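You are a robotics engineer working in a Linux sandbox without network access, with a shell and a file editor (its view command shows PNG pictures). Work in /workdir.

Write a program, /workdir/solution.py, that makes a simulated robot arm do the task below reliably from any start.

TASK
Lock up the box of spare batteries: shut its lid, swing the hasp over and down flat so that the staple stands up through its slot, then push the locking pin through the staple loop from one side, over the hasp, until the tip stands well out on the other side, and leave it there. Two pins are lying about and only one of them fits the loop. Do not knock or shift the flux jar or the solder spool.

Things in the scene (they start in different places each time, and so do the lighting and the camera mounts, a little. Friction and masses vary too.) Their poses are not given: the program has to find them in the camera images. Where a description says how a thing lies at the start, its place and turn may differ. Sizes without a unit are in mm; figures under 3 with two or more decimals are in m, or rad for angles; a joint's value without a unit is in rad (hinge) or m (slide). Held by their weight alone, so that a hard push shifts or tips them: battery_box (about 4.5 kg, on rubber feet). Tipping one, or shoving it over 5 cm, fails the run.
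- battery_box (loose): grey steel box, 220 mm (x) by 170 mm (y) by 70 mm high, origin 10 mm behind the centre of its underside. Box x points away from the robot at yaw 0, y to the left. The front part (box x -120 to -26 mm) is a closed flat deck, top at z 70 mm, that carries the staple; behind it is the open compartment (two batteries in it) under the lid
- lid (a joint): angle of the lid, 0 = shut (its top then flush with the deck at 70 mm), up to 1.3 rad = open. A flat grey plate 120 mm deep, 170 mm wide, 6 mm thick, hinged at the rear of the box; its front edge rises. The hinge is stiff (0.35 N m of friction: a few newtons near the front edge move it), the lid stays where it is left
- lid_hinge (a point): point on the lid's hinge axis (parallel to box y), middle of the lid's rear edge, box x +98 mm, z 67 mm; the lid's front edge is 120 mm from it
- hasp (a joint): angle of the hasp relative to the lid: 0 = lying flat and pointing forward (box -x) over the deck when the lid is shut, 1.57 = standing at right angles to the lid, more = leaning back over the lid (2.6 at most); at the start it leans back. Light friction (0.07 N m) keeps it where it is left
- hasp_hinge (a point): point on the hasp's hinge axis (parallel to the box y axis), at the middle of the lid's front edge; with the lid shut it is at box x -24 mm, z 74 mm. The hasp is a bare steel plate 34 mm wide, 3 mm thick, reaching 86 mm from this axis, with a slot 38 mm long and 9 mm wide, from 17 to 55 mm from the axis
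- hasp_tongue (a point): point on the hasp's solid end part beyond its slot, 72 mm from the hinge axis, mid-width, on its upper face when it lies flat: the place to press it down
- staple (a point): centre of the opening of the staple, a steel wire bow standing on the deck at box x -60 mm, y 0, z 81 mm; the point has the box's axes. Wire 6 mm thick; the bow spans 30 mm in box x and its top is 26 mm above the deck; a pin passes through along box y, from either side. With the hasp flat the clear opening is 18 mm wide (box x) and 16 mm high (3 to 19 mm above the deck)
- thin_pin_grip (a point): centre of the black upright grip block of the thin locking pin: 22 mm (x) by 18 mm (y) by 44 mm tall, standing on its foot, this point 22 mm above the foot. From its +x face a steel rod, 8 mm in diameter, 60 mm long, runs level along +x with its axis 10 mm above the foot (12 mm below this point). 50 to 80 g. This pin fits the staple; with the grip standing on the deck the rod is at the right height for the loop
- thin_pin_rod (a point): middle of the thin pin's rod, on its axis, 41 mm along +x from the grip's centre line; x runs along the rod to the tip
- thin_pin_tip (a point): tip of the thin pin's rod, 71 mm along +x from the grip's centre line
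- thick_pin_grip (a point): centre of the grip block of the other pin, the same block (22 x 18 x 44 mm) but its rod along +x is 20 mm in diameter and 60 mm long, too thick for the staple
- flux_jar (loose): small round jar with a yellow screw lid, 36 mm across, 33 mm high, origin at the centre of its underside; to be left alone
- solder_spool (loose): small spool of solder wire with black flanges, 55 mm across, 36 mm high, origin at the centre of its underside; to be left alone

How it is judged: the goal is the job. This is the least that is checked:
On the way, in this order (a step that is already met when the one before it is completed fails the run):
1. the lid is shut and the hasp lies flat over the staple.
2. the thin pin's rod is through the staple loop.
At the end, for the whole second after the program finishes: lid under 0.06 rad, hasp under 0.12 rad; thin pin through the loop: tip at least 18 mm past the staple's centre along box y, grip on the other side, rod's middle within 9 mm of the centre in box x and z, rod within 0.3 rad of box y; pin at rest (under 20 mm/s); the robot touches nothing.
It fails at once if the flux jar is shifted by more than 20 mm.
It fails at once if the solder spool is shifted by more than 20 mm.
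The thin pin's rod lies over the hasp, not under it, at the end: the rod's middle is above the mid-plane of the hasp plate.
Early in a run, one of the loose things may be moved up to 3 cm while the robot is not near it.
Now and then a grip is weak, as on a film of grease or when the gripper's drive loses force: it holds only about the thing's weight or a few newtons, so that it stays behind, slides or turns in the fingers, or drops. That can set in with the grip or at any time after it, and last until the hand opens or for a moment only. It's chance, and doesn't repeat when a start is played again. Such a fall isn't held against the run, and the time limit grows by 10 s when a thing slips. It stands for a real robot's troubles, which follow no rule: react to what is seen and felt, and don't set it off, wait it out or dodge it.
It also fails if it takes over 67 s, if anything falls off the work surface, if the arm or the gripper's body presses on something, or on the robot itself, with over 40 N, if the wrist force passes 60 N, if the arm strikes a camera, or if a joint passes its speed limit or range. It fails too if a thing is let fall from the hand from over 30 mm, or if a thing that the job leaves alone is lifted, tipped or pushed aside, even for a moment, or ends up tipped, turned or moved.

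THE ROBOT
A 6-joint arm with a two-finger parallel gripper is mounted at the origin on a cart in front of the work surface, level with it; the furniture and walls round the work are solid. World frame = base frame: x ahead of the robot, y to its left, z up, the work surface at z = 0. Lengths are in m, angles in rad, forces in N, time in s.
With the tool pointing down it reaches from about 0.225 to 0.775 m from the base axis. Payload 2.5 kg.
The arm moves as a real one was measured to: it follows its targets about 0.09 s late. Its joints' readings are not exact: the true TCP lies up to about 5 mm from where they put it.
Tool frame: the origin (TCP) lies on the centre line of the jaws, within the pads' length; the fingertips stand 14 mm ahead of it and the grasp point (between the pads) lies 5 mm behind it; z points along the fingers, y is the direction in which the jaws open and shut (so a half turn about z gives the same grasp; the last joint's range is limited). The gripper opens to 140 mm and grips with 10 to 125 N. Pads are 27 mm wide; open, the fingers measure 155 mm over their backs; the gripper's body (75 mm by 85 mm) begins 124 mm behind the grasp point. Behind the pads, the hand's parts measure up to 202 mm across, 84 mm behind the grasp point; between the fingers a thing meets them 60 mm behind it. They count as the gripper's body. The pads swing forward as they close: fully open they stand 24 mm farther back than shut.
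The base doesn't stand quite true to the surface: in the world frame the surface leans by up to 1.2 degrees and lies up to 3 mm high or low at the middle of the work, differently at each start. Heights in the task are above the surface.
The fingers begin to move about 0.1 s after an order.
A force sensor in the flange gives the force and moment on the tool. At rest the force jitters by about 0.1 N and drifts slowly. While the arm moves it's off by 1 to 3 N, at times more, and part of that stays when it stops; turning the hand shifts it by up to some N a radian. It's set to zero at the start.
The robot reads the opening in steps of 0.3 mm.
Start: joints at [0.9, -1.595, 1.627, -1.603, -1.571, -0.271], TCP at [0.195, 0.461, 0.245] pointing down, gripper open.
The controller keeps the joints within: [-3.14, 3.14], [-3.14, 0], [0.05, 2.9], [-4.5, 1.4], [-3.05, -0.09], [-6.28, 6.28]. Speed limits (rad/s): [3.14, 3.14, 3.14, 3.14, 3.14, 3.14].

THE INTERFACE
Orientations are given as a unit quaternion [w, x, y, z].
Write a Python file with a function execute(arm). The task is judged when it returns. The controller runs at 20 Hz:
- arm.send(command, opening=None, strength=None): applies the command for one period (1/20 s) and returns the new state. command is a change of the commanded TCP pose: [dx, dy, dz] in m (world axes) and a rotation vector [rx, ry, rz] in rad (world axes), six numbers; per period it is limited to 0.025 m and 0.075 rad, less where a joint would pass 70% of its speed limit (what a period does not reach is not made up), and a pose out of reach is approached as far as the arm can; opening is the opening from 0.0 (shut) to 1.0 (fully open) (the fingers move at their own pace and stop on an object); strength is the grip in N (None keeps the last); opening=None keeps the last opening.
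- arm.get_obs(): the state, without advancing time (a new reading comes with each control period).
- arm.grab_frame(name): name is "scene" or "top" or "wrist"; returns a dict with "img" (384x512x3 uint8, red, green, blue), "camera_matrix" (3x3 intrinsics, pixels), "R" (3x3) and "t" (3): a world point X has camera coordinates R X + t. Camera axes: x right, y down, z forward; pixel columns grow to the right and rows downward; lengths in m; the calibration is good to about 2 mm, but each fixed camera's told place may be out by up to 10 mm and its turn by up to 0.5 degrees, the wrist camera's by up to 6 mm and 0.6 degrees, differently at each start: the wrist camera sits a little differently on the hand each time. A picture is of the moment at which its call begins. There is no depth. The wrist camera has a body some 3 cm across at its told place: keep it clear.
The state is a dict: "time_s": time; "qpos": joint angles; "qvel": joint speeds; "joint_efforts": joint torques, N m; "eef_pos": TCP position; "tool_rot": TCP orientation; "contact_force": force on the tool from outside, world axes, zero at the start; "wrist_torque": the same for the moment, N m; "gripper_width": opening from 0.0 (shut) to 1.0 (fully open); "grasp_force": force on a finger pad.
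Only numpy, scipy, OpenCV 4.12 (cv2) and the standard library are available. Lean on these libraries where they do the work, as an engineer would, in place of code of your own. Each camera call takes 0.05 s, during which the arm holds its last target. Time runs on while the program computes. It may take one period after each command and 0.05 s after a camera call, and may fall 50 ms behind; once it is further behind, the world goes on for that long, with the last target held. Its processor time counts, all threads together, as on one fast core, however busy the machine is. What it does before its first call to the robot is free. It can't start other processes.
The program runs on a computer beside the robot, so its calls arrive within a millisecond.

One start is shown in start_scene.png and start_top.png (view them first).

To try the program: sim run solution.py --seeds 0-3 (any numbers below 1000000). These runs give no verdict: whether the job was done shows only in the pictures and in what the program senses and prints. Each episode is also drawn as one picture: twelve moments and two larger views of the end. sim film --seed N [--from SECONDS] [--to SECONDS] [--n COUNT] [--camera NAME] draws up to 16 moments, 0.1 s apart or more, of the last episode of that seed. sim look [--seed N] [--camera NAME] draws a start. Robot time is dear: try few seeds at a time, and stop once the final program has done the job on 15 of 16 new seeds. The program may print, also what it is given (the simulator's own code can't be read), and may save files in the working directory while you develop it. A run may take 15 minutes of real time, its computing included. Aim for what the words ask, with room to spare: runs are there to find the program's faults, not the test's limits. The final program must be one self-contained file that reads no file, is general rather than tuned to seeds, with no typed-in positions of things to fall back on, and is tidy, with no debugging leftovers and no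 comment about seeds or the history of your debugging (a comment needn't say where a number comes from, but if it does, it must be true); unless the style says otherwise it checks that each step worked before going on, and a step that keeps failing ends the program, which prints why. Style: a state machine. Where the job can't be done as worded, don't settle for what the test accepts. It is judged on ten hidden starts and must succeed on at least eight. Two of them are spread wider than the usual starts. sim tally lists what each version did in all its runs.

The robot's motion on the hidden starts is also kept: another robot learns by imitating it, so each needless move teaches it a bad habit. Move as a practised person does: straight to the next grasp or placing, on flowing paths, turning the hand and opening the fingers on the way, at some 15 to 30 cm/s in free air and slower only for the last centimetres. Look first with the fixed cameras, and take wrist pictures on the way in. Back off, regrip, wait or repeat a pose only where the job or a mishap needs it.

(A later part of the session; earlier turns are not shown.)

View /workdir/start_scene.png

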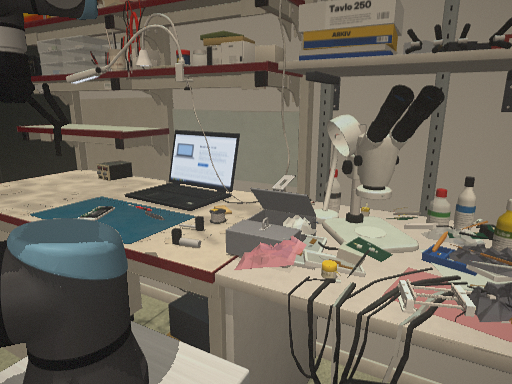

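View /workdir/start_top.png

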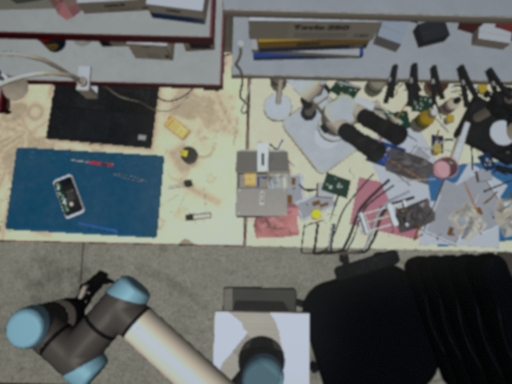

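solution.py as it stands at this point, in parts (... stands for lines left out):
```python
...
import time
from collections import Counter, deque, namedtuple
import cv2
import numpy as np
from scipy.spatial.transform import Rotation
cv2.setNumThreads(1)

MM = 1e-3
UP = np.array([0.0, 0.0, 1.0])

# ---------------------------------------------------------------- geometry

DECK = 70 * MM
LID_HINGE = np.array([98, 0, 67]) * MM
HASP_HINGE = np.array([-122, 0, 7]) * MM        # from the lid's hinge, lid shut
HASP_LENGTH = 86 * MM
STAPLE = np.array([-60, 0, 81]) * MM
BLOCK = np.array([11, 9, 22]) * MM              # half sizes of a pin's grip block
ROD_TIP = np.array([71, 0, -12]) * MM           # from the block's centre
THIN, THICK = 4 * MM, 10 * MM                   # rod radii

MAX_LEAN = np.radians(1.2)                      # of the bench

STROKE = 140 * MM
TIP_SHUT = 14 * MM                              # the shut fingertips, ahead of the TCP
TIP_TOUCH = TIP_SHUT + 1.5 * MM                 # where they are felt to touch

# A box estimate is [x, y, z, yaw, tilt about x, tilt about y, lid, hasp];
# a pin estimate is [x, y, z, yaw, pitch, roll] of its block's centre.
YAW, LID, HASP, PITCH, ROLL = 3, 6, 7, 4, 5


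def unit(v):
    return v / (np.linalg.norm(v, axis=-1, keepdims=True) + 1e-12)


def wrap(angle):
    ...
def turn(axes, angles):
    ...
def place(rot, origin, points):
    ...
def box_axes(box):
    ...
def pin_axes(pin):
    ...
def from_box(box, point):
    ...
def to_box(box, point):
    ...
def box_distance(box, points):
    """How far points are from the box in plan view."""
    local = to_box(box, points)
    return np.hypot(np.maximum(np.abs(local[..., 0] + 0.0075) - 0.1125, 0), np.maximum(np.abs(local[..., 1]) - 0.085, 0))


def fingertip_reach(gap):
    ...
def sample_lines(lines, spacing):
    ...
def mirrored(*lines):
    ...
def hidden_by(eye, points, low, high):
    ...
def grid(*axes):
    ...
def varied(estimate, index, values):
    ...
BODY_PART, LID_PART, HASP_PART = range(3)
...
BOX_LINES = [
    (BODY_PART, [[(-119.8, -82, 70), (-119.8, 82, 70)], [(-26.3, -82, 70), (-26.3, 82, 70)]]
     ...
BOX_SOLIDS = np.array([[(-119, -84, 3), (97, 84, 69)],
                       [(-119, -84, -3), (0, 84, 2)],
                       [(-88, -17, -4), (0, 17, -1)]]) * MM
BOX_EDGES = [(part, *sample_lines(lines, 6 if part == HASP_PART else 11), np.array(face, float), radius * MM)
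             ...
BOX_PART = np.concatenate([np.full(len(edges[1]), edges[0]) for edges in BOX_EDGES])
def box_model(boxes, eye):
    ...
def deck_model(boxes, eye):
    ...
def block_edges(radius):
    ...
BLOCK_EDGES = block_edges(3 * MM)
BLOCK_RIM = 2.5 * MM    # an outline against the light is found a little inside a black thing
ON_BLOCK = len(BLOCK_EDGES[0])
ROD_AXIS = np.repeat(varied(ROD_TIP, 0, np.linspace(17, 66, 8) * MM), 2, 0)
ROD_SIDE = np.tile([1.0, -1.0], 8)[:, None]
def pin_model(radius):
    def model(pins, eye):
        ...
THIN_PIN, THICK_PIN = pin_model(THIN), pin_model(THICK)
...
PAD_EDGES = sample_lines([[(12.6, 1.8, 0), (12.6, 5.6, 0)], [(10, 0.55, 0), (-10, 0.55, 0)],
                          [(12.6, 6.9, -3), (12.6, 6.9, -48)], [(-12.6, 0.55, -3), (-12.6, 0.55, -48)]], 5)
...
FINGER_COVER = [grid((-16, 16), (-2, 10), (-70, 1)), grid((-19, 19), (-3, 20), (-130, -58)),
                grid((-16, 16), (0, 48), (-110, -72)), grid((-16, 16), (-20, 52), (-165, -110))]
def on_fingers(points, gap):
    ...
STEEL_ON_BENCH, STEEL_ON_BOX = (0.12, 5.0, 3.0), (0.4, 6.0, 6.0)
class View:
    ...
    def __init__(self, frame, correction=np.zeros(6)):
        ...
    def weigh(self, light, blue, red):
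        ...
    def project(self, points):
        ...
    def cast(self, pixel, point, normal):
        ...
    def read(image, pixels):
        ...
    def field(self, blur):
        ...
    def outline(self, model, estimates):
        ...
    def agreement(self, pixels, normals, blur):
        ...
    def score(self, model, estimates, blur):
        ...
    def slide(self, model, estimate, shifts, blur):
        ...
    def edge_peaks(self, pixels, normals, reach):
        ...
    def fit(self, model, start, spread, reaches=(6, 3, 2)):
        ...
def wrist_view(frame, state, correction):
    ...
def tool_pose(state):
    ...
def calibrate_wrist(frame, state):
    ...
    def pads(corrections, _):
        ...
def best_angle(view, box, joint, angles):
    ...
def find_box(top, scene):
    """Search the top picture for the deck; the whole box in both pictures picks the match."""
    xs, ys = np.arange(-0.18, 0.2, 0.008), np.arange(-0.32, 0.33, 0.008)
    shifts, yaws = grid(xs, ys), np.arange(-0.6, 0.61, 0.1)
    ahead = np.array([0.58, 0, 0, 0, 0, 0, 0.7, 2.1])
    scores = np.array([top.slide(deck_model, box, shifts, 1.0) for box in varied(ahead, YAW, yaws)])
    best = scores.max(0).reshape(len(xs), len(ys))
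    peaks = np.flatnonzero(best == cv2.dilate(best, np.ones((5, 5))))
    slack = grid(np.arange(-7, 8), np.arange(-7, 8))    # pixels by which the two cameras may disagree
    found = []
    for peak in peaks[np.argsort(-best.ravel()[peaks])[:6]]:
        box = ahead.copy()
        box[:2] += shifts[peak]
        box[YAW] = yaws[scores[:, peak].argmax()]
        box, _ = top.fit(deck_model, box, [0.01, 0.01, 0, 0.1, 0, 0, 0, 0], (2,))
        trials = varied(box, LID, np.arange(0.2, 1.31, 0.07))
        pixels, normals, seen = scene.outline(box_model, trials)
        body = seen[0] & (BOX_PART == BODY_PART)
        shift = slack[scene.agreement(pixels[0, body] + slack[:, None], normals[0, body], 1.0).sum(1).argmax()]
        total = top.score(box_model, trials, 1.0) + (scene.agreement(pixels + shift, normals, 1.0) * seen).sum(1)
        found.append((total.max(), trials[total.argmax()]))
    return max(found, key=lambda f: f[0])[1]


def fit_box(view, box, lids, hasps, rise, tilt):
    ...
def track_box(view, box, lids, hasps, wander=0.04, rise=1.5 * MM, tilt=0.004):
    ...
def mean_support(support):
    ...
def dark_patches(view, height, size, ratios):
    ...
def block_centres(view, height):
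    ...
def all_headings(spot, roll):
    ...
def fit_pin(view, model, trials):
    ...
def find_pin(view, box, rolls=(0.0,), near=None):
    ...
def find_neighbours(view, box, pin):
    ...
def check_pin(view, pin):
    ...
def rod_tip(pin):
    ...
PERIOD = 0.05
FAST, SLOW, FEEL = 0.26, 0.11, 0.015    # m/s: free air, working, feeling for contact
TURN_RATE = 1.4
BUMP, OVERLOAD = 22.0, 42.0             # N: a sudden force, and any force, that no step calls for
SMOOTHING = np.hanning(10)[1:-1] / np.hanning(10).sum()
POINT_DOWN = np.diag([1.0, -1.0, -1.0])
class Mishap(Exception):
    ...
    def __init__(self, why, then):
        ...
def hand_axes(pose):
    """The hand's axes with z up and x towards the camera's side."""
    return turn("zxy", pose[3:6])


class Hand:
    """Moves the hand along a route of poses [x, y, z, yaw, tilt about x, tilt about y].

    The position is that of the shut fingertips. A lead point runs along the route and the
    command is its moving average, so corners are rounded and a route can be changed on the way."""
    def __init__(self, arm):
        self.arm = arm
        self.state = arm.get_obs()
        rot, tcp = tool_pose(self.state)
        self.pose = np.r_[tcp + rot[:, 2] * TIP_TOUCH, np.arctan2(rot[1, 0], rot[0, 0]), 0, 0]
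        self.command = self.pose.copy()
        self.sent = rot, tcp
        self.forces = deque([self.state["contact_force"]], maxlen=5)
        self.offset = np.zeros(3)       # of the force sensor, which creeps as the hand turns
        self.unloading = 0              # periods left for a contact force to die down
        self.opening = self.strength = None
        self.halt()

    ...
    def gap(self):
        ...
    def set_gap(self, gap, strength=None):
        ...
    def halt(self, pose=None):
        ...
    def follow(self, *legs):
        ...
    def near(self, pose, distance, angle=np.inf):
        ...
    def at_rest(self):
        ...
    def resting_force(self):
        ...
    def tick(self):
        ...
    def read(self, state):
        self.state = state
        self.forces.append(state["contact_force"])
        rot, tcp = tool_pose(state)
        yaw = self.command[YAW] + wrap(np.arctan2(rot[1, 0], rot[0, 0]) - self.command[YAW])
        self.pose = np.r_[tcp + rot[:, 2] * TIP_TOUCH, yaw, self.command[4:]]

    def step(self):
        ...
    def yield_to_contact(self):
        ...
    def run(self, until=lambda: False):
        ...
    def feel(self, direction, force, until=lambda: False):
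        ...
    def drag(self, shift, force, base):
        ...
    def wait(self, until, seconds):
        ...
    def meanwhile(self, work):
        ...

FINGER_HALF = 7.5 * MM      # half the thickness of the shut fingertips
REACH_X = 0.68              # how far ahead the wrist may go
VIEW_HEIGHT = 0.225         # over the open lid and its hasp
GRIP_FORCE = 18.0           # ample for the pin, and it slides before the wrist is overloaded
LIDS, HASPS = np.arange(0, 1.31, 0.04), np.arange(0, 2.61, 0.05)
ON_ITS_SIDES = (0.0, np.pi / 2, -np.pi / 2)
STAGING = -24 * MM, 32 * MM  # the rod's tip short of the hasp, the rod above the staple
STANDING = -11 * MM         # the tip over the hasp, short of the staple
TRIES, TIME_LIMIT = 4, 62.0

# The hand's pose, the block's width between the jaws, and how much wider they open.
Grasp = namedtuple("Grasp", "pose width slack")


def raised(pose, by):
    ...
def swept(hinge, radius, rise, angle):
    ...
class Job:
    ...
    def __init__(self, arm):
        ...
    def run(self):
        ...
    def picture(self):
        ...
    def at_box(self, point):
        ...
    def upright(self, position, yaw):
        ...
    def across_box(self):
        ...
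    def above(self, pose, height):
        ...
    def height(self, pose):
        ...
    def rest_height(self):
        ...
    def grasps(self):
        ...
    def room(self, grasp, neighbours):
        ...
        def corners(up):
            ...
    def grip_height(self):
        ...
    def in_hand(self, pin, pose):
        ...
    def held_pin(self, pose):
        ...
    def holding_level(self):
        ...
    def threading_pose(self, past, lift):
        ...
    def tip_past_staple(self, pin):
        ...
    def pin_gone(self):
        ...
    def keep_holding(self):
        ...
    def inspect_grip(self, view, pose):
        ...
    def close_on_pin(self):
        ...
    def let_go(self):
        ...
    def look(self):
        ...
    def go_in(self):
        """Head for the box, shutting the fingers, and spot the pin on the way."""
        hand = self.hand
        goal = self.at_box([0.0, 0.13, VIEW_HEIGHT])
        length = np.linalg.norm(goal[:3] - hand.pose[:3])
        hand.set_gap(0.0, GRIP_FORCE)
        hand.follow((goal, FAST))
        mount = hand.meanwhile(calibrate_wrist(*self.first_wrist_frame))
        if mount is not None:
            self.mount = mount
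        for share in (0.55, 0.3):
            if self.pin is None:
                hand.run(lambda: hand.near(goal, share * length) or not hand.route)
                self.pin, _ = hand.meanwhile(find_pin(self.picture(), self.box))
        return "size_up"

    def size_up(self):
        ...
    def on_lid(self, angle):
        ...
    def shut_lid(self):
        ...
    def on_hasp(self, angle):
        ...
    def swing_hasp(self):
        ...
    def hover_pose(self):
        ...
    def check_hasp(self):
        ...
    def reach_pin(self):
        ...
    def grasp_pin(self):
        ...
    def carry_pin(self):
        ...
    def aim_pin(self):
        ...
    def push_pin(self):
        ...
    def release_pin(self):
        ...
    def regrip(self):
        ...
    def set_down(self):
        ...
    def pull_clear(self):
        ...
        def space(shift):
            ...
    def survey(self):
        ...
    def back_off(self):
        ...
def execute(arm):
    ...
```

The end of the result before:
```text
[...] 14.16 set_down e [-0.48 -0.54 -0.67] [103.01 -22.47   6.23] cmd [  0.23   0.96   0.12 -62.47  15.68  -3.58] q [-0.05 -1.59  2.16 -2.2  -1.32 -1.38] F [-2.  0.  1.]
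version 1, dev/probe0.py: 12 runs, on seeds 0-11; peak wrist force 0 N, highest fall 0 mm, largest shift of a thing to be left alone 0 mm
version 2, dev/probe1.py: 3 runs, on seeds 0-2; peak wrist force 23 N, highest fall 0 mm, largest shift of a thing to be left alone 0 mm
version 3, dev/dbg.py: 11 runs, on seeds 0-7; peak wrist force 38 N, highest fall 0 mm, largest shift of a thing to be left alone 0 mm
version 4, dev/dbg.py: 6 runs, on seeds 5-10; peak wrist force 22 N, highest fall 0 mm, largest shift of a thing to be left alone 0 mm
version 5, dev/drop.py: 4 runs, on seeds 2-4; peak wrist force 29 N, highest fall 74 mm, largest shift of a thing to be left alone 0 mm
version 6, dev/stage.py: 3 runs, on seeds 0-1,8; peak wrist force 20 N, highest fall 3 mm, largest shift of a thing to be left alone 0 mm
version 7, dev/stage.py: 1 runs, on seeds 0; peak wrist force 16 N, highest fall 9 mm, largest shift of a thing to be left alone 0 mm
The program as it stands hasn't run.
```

```bash
cd /workdir && sed -n 820,846p solution.py; echo ......; cat -n solution.py | sed -n 1100,1400p
```

```text
    def across_box(self):
        return self.box[YAW] - self.side * np.pi / 2

    def above(self, pose, height):
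        """The pose moved straight up or down to a height over the bench."""
        return raised(pose, height - self.height(pose))

    def height(self, pose):
        return to_box(self.box, pose[:3])[2]

    def rest_height(self):
        """Height of the block's centre over whatever the pin rests on."""
        return BLOCK[1] if self.pin[ROLL] else BLOCK[2]

    def grasps(self):
        """Ways to take the pin, the best first: low on the block, jaws across the rod, camera over it."""
        pin, yaw = self.pin, self.across_box() + wrap(self.pin[YAW] - self.across_box())
        if pin[ROLL]:
            width, low, rises = 2 * BLOCK[2], 4, (0, 4)
            endwise = [(0, -np.sign(pin[ROLL]) * off, 0) for off in (9, 14)]
        else:
            width, low, rises = 2 * BLOCK[1], 12, (0, 7, 14)
            endwise = [(0, off, rise) for rise in (7, 14) for off in (0, 6, -6, 10, -10)]
        ways = [(0.0, width, 20, (0, 0, 0))]
        ways += [(0.0, width, 9, (off, 0, rise)) for rise in rises for off in (0, 8, -8)]
        ways += [(self.side * np.pi / 2, 2 * BLOCK[0], 9, offset) for offset in endwise]
        foot = pin[:3] + UP * (low * MM - self.rest_height())
......
  1100	
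  1101	    def aim_pin(self):
  1102	        """Line the rod up with the loop, both seen in one picture, and stand the pin on the deck."""
  1103	        hand = self.hand
  1104	        goal = self.threading_pose(*STAGING)
  1105	        hand.follow(*list(hand.route)[:-1], (goal, FAST), (self.threading_pose(-18 * MM, 18 * MM), 0.06))
  1106	        hand.run(lambda: self.pin_gone() or hand.near(goal, 0.02, 0.25))
  1107	        self.keep_holding()
  1108	        pose, view = hand.pose, self.picture()
  1109	        box, support = hand.meanwhile(track_box(view, self.box, [0.0], [0.0], tilt=0.001))
  1110	        self.inspect_grip(view, pose)
  1111	        if support[BODY_PART] < 0.35:
  1112	            raise Mishap("the box is not seen well enough to aim", "set_down")
  1113	        self.box = box
  1114	        hand.follow((self.threading_pose(STANDING, 12 * MM), 0.07), (self.threading_pose(STANDING, 5 * MM), 0.04),
  1115	                    (self.threading_pose(STANDING, -7 * MM), FEEL))
  1116	        touch = hand.feel(UP, 3.5, self.pin_gone)
  1117	        self.keep_holding()
  1118	        if touch is None:
  1119	            raise Mishap("the pin gives way in the fingers", "regrip")
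  1120	        if self.height(touch) > DECK + self.grip_height() + 10 * MM:
  1121	            raise Mishap("the pin hangs low in the fingers", "set_down")
  1122	        return "push_pin"
  1123	
  1124	    def push_pin(self):
  1125	        """Slide the pin along just off the deck until its block is close to the hasp."""
  1126	        hand = self.hand
  1127	        start = hand.lead
  1128	        lift = self.height(start) - DECK - self.grip_height()
  1129	        now = self.tip_past_staple(self.held_pin(start)) or STANDING
  1130	        hand.follow((self.threading_pose(now + MM, lift + 0.8 * MM), 0.025),
  1131	                    (self.threading_pose(max(now + MM, 3 * MM), lift + 0.8 * MM), 0.03),
  1132	                    (self.threading_pose(38 * MM, lift + 0.6 * MM), 0.07))
  1133	        touch = hand.feel(-pin_axes(self.held_pin(start))[:, 0], 8.0, self.pin_gone)
  1134	        self.keep_holding()
  1135	        if touch is not None and (self.tip_past_staple(self.held_pin(touch)) or 0) < 30 * MM:
  1136	            hand.follow((self.threading_pose(STANDING, lift + 0.5 * MM), 0.05))
  1137	            hand.run()
  1138	            raise Mishap("the rod caught on the staple", "survey")
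  1139	        return "release_pin"
  1140	
  1141	    def release_pin(self):
  1142	        """Let go, lift the hand clear and see that the pin stays through the loop."""
  1143	        hand = self.hand
  1144	        expected = self.held_pin(hand.pose)
  1145	        self.let_go()
  1146	        hand.follow((raised(hand.lead, 0.075), 0.2))
  1147	        hand.run(lambda: hand.near(hand.lead, 3 * MM) and not hand.route)
  1148	        pin, block, rod, _ = hand.meanwhile(check_pin(self.picture(), expected))
  1149	        if block < 0.5 or rod < 0.2 or (self.tip_past_staple(pin) or 0) < 26 * MM:
  1150	            raise Mishap("the pin is not seen well through the loop", "survey")
  1151	        return "done"
  1152	
  1153	    # ---- states that follow a mishap
  1154	
  1155	    def regrip(self):
  1156	        """The pin stands on the deck, in line, but slides in the fingers: take a fresh grip."""
  1157	        hand, held, height = self.hand, self.held, self.grip_height()
  1158	        self.let_go()
  1159	        hand.follow((self.above(hand.lead, DECK + height), 0.06))
  1160	        hand.run(lambda: not hand.route)
  1161	        self.close_on_pin()
  1162	        self.held = held
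  1163	        hand.follow((raised(hand.lead, -4 * MM), FEEL))
  1164	        if hand.feel(UP, 3.5) is None:
  1165	            raise Mishap("the pin still gives way in the fingers", "survey")
  1166	        return "push_pin"
  1167	
  1168	    def set_down(self):
  1169	        """Stand a pin that is badly held on a clear spot, with a light grip so that it rights itself."""
  1170	        hand = self.hand
  1171	        if box_distance(self.box, hand.pose[:3]) < 0.02 and self.height(hand.pose) > DECK:
  1172	            spot = self.holding_level()
  1173	            spot[:3] = from_box(self.box, [0.045, self.side * 0.035, DECK + self.grip_height()])
  1174	            level = self.height(spot) + 0.06
  1175	        else:
  1176	            spot = self.grasp.pose
  1177	            level = self.height(hand.command)
  1178	        hand.follow((self.above(hand.command, level), SLOW), (self.above(spot, level), 0.15))
  1179	        hand.run(lambda: self.pin_gone() or not hand.route)
  1180	        hand.set_gap(0.0, 10.0)
  1181	        hand.follow((raised(spot, 0.012), 0.05), (spot, 0.02))
  1182	        hand.feel(UP, 10.0, self.pin_gone)
  1183	        return "survey"
  1184	
  1185	    def pull_clear(self):
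  1186	        """Draw a pin that is hemmed in out into the open, with the shut fingertips on its block."""
  1187	        hand, centre = self.hand, self.pin[:3]
  1188	        outline = np.array([centre, (centre + rod_tip(self.pin)) / 2, rod_tip(self.pin)])
  1189	
  1190	        def space(shift):
  1191	            gaps = np.linalg.norm((outline + shift)[:, None, :2] - self.neighbours[:, :2], axis=2)
  1192	            return min(box_distance(self.box, centre + shift), (gaps - self.neighbours[:, 2]).min(initial=np.inf))
  1193	
  1194	        shift = max(turn("z", self.box[YAW] + np.arange(8) * np.pi / 4) @ [0.035, 0, 0], key=space)
  1195	        spot = centre + UP * self.rest_height() + unit(shift) * max(0, 20 * MM - box_distance(self.box, centre))
  1196	        top = self.upright(spot, hand.lead[YAW] + wrap(4 * (self.box[YAW] - hand.lead[YAW])) / 4)
  1197	        hand.set_gap(0.0, GRIP_FORCE)
  1198	        hand.follow((self.above(top, DECK + 0.02), 0.15), (raised(top, 0.012), 0.07), (raised(top, -0.008), FEEL))
  1199	        hand.run(lambda: len(hand.route) < 3)
  1200	        base = hand.resting_force()
  1201	        if hand.feel(UP, 4.0) is None:
  1202	            raise Mishap("the fingertips missed the pin's block", "survey")
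  1203	        hand.drag(shift, 7.0, base)
  1204	        return "survey"
  1205	
  1206	    def survey(self):
  1207	        """Look for the pin from above: here first, then along the bench beside the box."""
  1208	        hand = self.hand
  1209	        if self.held is not None:
  1210	            self.let_go()
  1211	        goals = [self.at_box([-0.02, y, VIEW_HEIGHT]) for y in (0.2, 0.36, 0.07)]
  1212	        if self.pin is not None:
  1213	            goals.insert(0, self.above(hand.command, max(self.height(hand.command), 0.19)))
  1214	        for goal in goals:
  1215	            hand.follow((goal, FAST))
  1216	            hand.run(lambda: not hand.route)
  1217	            hand.set_gap(2 * BLOCK[1] + 20 * MM, GRIP_FORCE)
  1218	            hand.run(lambda: hand.near(goal, 0.01))
  1219	            pin, _ = hand.meanwhile(find_pin(self.picture(), self.box, self.rolls))
  1220	            if pin is not None:
  1221	                self.pin = pin
  1222	                return "done" if (self.tip_past_staple(pin) or 0) > 26 * MM else "reach_pin"
  1223	        raise Mishap("the thin pin is nowhere to be seen", "survey")
  1224	
  1225	    def back_off(self):
  1226	        """Rise clear after a bump or a step that failed, and take the work up again."""
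  1227	        hand = self.hand
  1228	        if self.held is not None:
  1229	            return "set_down"
  1230	        if self.hasp_down:
  1231	            return "survey"
  1232	        hand.follow((self.above(hand.lead, VIEW_HEIGHT), 0.15))
  1233	        hand.run(lambda: not hand.route)
  1234	        hand.set_gap(0.0, GRIP_FORCE)
  1235	        self.retrying = True
  1236	        return "size_up"
  1237	
  1238	
  1239	def execute(arm):
  1240	    Job(arm).run()
```

```bash
cd /workdir && python3 - <<'E'
s=open('solution.py').read()
def rep(a,b):
    global s
    assert s.count(a)==1,a
    s=s.replace(a,b)
rep("np.arctan2(rot[1, 0], rot[0, 0]), 0, 0]","hand_yaw(rot), 0, 0]")
rep("wrap(np.arctan2(rot[1, 0], rot[0, 0]) - self.command[YAW])","wrap(hand_yaw(rot) - self.command[YAW])")
rep('''    return turn("zxy", pose[3:6])


class Hand''','''    return turn("zxy", pose[3:6])


def hand_yaw(tool_rot):
    return Rotation.from_matrix(tool_rot @ POINT_DOWN).as_euler("zxy")[0]


class Hand''')
rep("YAW, LID, HASP, PITCH, ROLL = 3, 6, 7, 4, 5","YAW, ROLL, LID, HASP = 3, 5, 6, 7")
rep('''    local = to_box(box, points)
    return np.hypot(np.maximum(np.abs(local[..., 0] + 0.0075) - 0.1125, 0), np.maximum(np.abs(local[..., 1]) - 0.085, 0))
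''','''    local = to_box(box, points)[..., :2]
    return np.linalg.norm(local - np.clip(local, *FOOTPRINT), axis=-1)
''')
rep('''DECK = 70 * MM
''','''DECK = 70 * MM
FOOTPRINT = np.array([(-120, -85), (105, 85)]) * MM     # of the box, with its hinge
''')
rep('''    xs, ys = np.arange(-0.18, 0.2, 0.008), np.arange(-0.32, 0.33, 0.008)
    shifts, yaws = grid(xs, ys), np.arange(-0.6, 0.61, 0.1)
    ahead = np.array([0.58, 0, 0, 0, 0, 0, 0.7, 2.1])
    scores = np.array([top.slide(deck_model, box, shifts, 1.0) for box in varied(ahead, YAW, yaws)])
''','''    xs, ys, yaws = np.arange(0.4, 0.78, 0.008), np.arange(-0.32, 0.33, 0.008), np.arange(-0.6, 0.61, 0.1)
    middle = np.array([xs.mean(), ys.mean(), 0, 0, 0, 0, 0.7, 2.1])     # of the range that is searched
    shifts = grid(xs, ys) - middle[:2]
    scores = np.array([top.slide(deck_model, box, shifts, 1.0) for box in varied(middle, YAW, yaws)])
''')
rep("box = ahead.copy()","box = middle.copy()")
rep('''        if mount is not None:
            self.mount = mount
''','''        if mount is None:
            print("The finger pads were not seen well: the wrist camera's told place is used as it is.")
        else:
            self.mount = mount
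''')
rep("STAGING = -24 * MM, 32 * MM  # the rod's tip short of the hasp, the rod above the staple","STAGING = (-24 * MM, 32 * MM)   # the rod's tip short of the hasp, the rod above the staple")
rep("STANDING = -11 * MM         # the tip","STANDING = -11 * MM             # the tip")
open('solution.py','w').write(s)
E
awk 'length>120{print FILENAME":"FNR": "length}' solution.py; python3 -m pyflakes solution.py 2>&1 | head; sim run dev/stage.py --seeds 0
```

```text
seed 0: ran (26.5 s)
  peaks (forces smoothed over 0.04 s; joint_speed as a share of its limit): {'wrist_N': 19.55, 'joint_speed': 0.49}
  printed:
    0.05 look 
    0.05 go_in [ 0.5644  0.02    0.     -0.2021  0.      0.      0.76    2.1   ]
        calibrate_wrist f2 t=0.20+0.00 [ 0.0015  0.0033 -0.0019 -0.0004 -0.0021 -0.0045]
        find_pin f3 t=1.50+0.05 [0.4429 0.1826 0.022  1.3231 0.     0.    ] 0.6753196544654733
    1.60 size_up 
        track_box f4 t=2.55+0.10 [ 0.5639  0.0209  0.0021 -0.2005  0.0059 -0.0047  0.7723  2.1949] [0.7228 0.5837 0.679 ]
    2.70 shut_lid 
        touch [ 8.3741 63.0677 72.5725]
    4.75 swing_hasp 
        track_box f5 t=4.80+0.10 [ 0.564   0.0215  0.0036 -0.1937  0.0078 -0.013   0.      2.254 ] [0.6682 0.5152 0.4478]
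        touch [-94.072    0.0087  74.9158]
    7.75 check_hasp 
        track_box f6 t=8.35+0.05 [ 0.5645  0.0209  0.0052 -0.1946  0.0048 -0.0148  0.      0.0261] [0.666  0.7037 0.488 ]
    8.45 reach_pin 
        find_pin f7 t=10.20+0.05 [0.4521 0.1959 0.0264 1.3245 0.     0.    ] 0.8201187216547526
        find_neighbours f7 t=10.30+0.00 []
    10.35 grasp_pin 
    11.85 carry_pin [0.0026 0.     0.0054 0.     0.     0.    ]
        check_pin f8 t=13.75+0.00 [0.4525 0.1968 0.1052 1.3155 0.     0.    ] 0.3019570553670335 0.6794359739070795 0.0615
    carry_pin: the pin has shifted in the fingers; next: set_down
    13.80 set_down 
        touch [-143.2501  149.9627   37.7497]
    15.85 survey 
        find_pin f9 t=16.95+0.05 [0.4509 0.1858 0.0263 1.3287 0.     0.    ] 0.7722831043629753
    17.05 reach_pin 
        find_pin f10 t=17.60+0.05 [0.4514 0.1858 0.0263 1.3315 0.     0.    ] 0.782648339122785
        find_neighbours f10 t=17.70+0.00 []
    17.75 grasp_pin 
    18.85 carry_pin [0.0001 0.     0.01   0.     0.     0.    ]
        check_pin f11 t=19.40+0.00 [0.4512 0.1859 0.0773 1.3293 0.     0.    ] 0.3315222203028254 0.9343481089779943 0.069
    19.45 aim_pin 
        track_box f12 t=21.70+0.05 [ 0.5644  0.0211  0.0041 -0.1942  0.005  -0.0151  0.      0.    ] [0.6804 0.5341 0.464 ]
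        check_pin f12 t=21.80+0.00 [ 0.518   0.1298  0.1289 -1.5337  0.      0.    ] 0.2588474173701908 0.8077359832641331 0.07050000000000001
        touch [-59.4597  82.423   81.8773]
    22.85 push_pin [0.0002 0.     0.01   0.     0.     0.    ]
    24.20 release_pin 
        check_pin f13 t=25.15+0.00 [ 0.5116  0.0646  0.0963 -1.772   0.      0.    ] 0.8266136383356084 0.49678654747502893 0.069
    Locked after 25.2 s.
    key 3747
seed 0 drawn, picture: /workdir/pics/film_41_0.png
1 run
```

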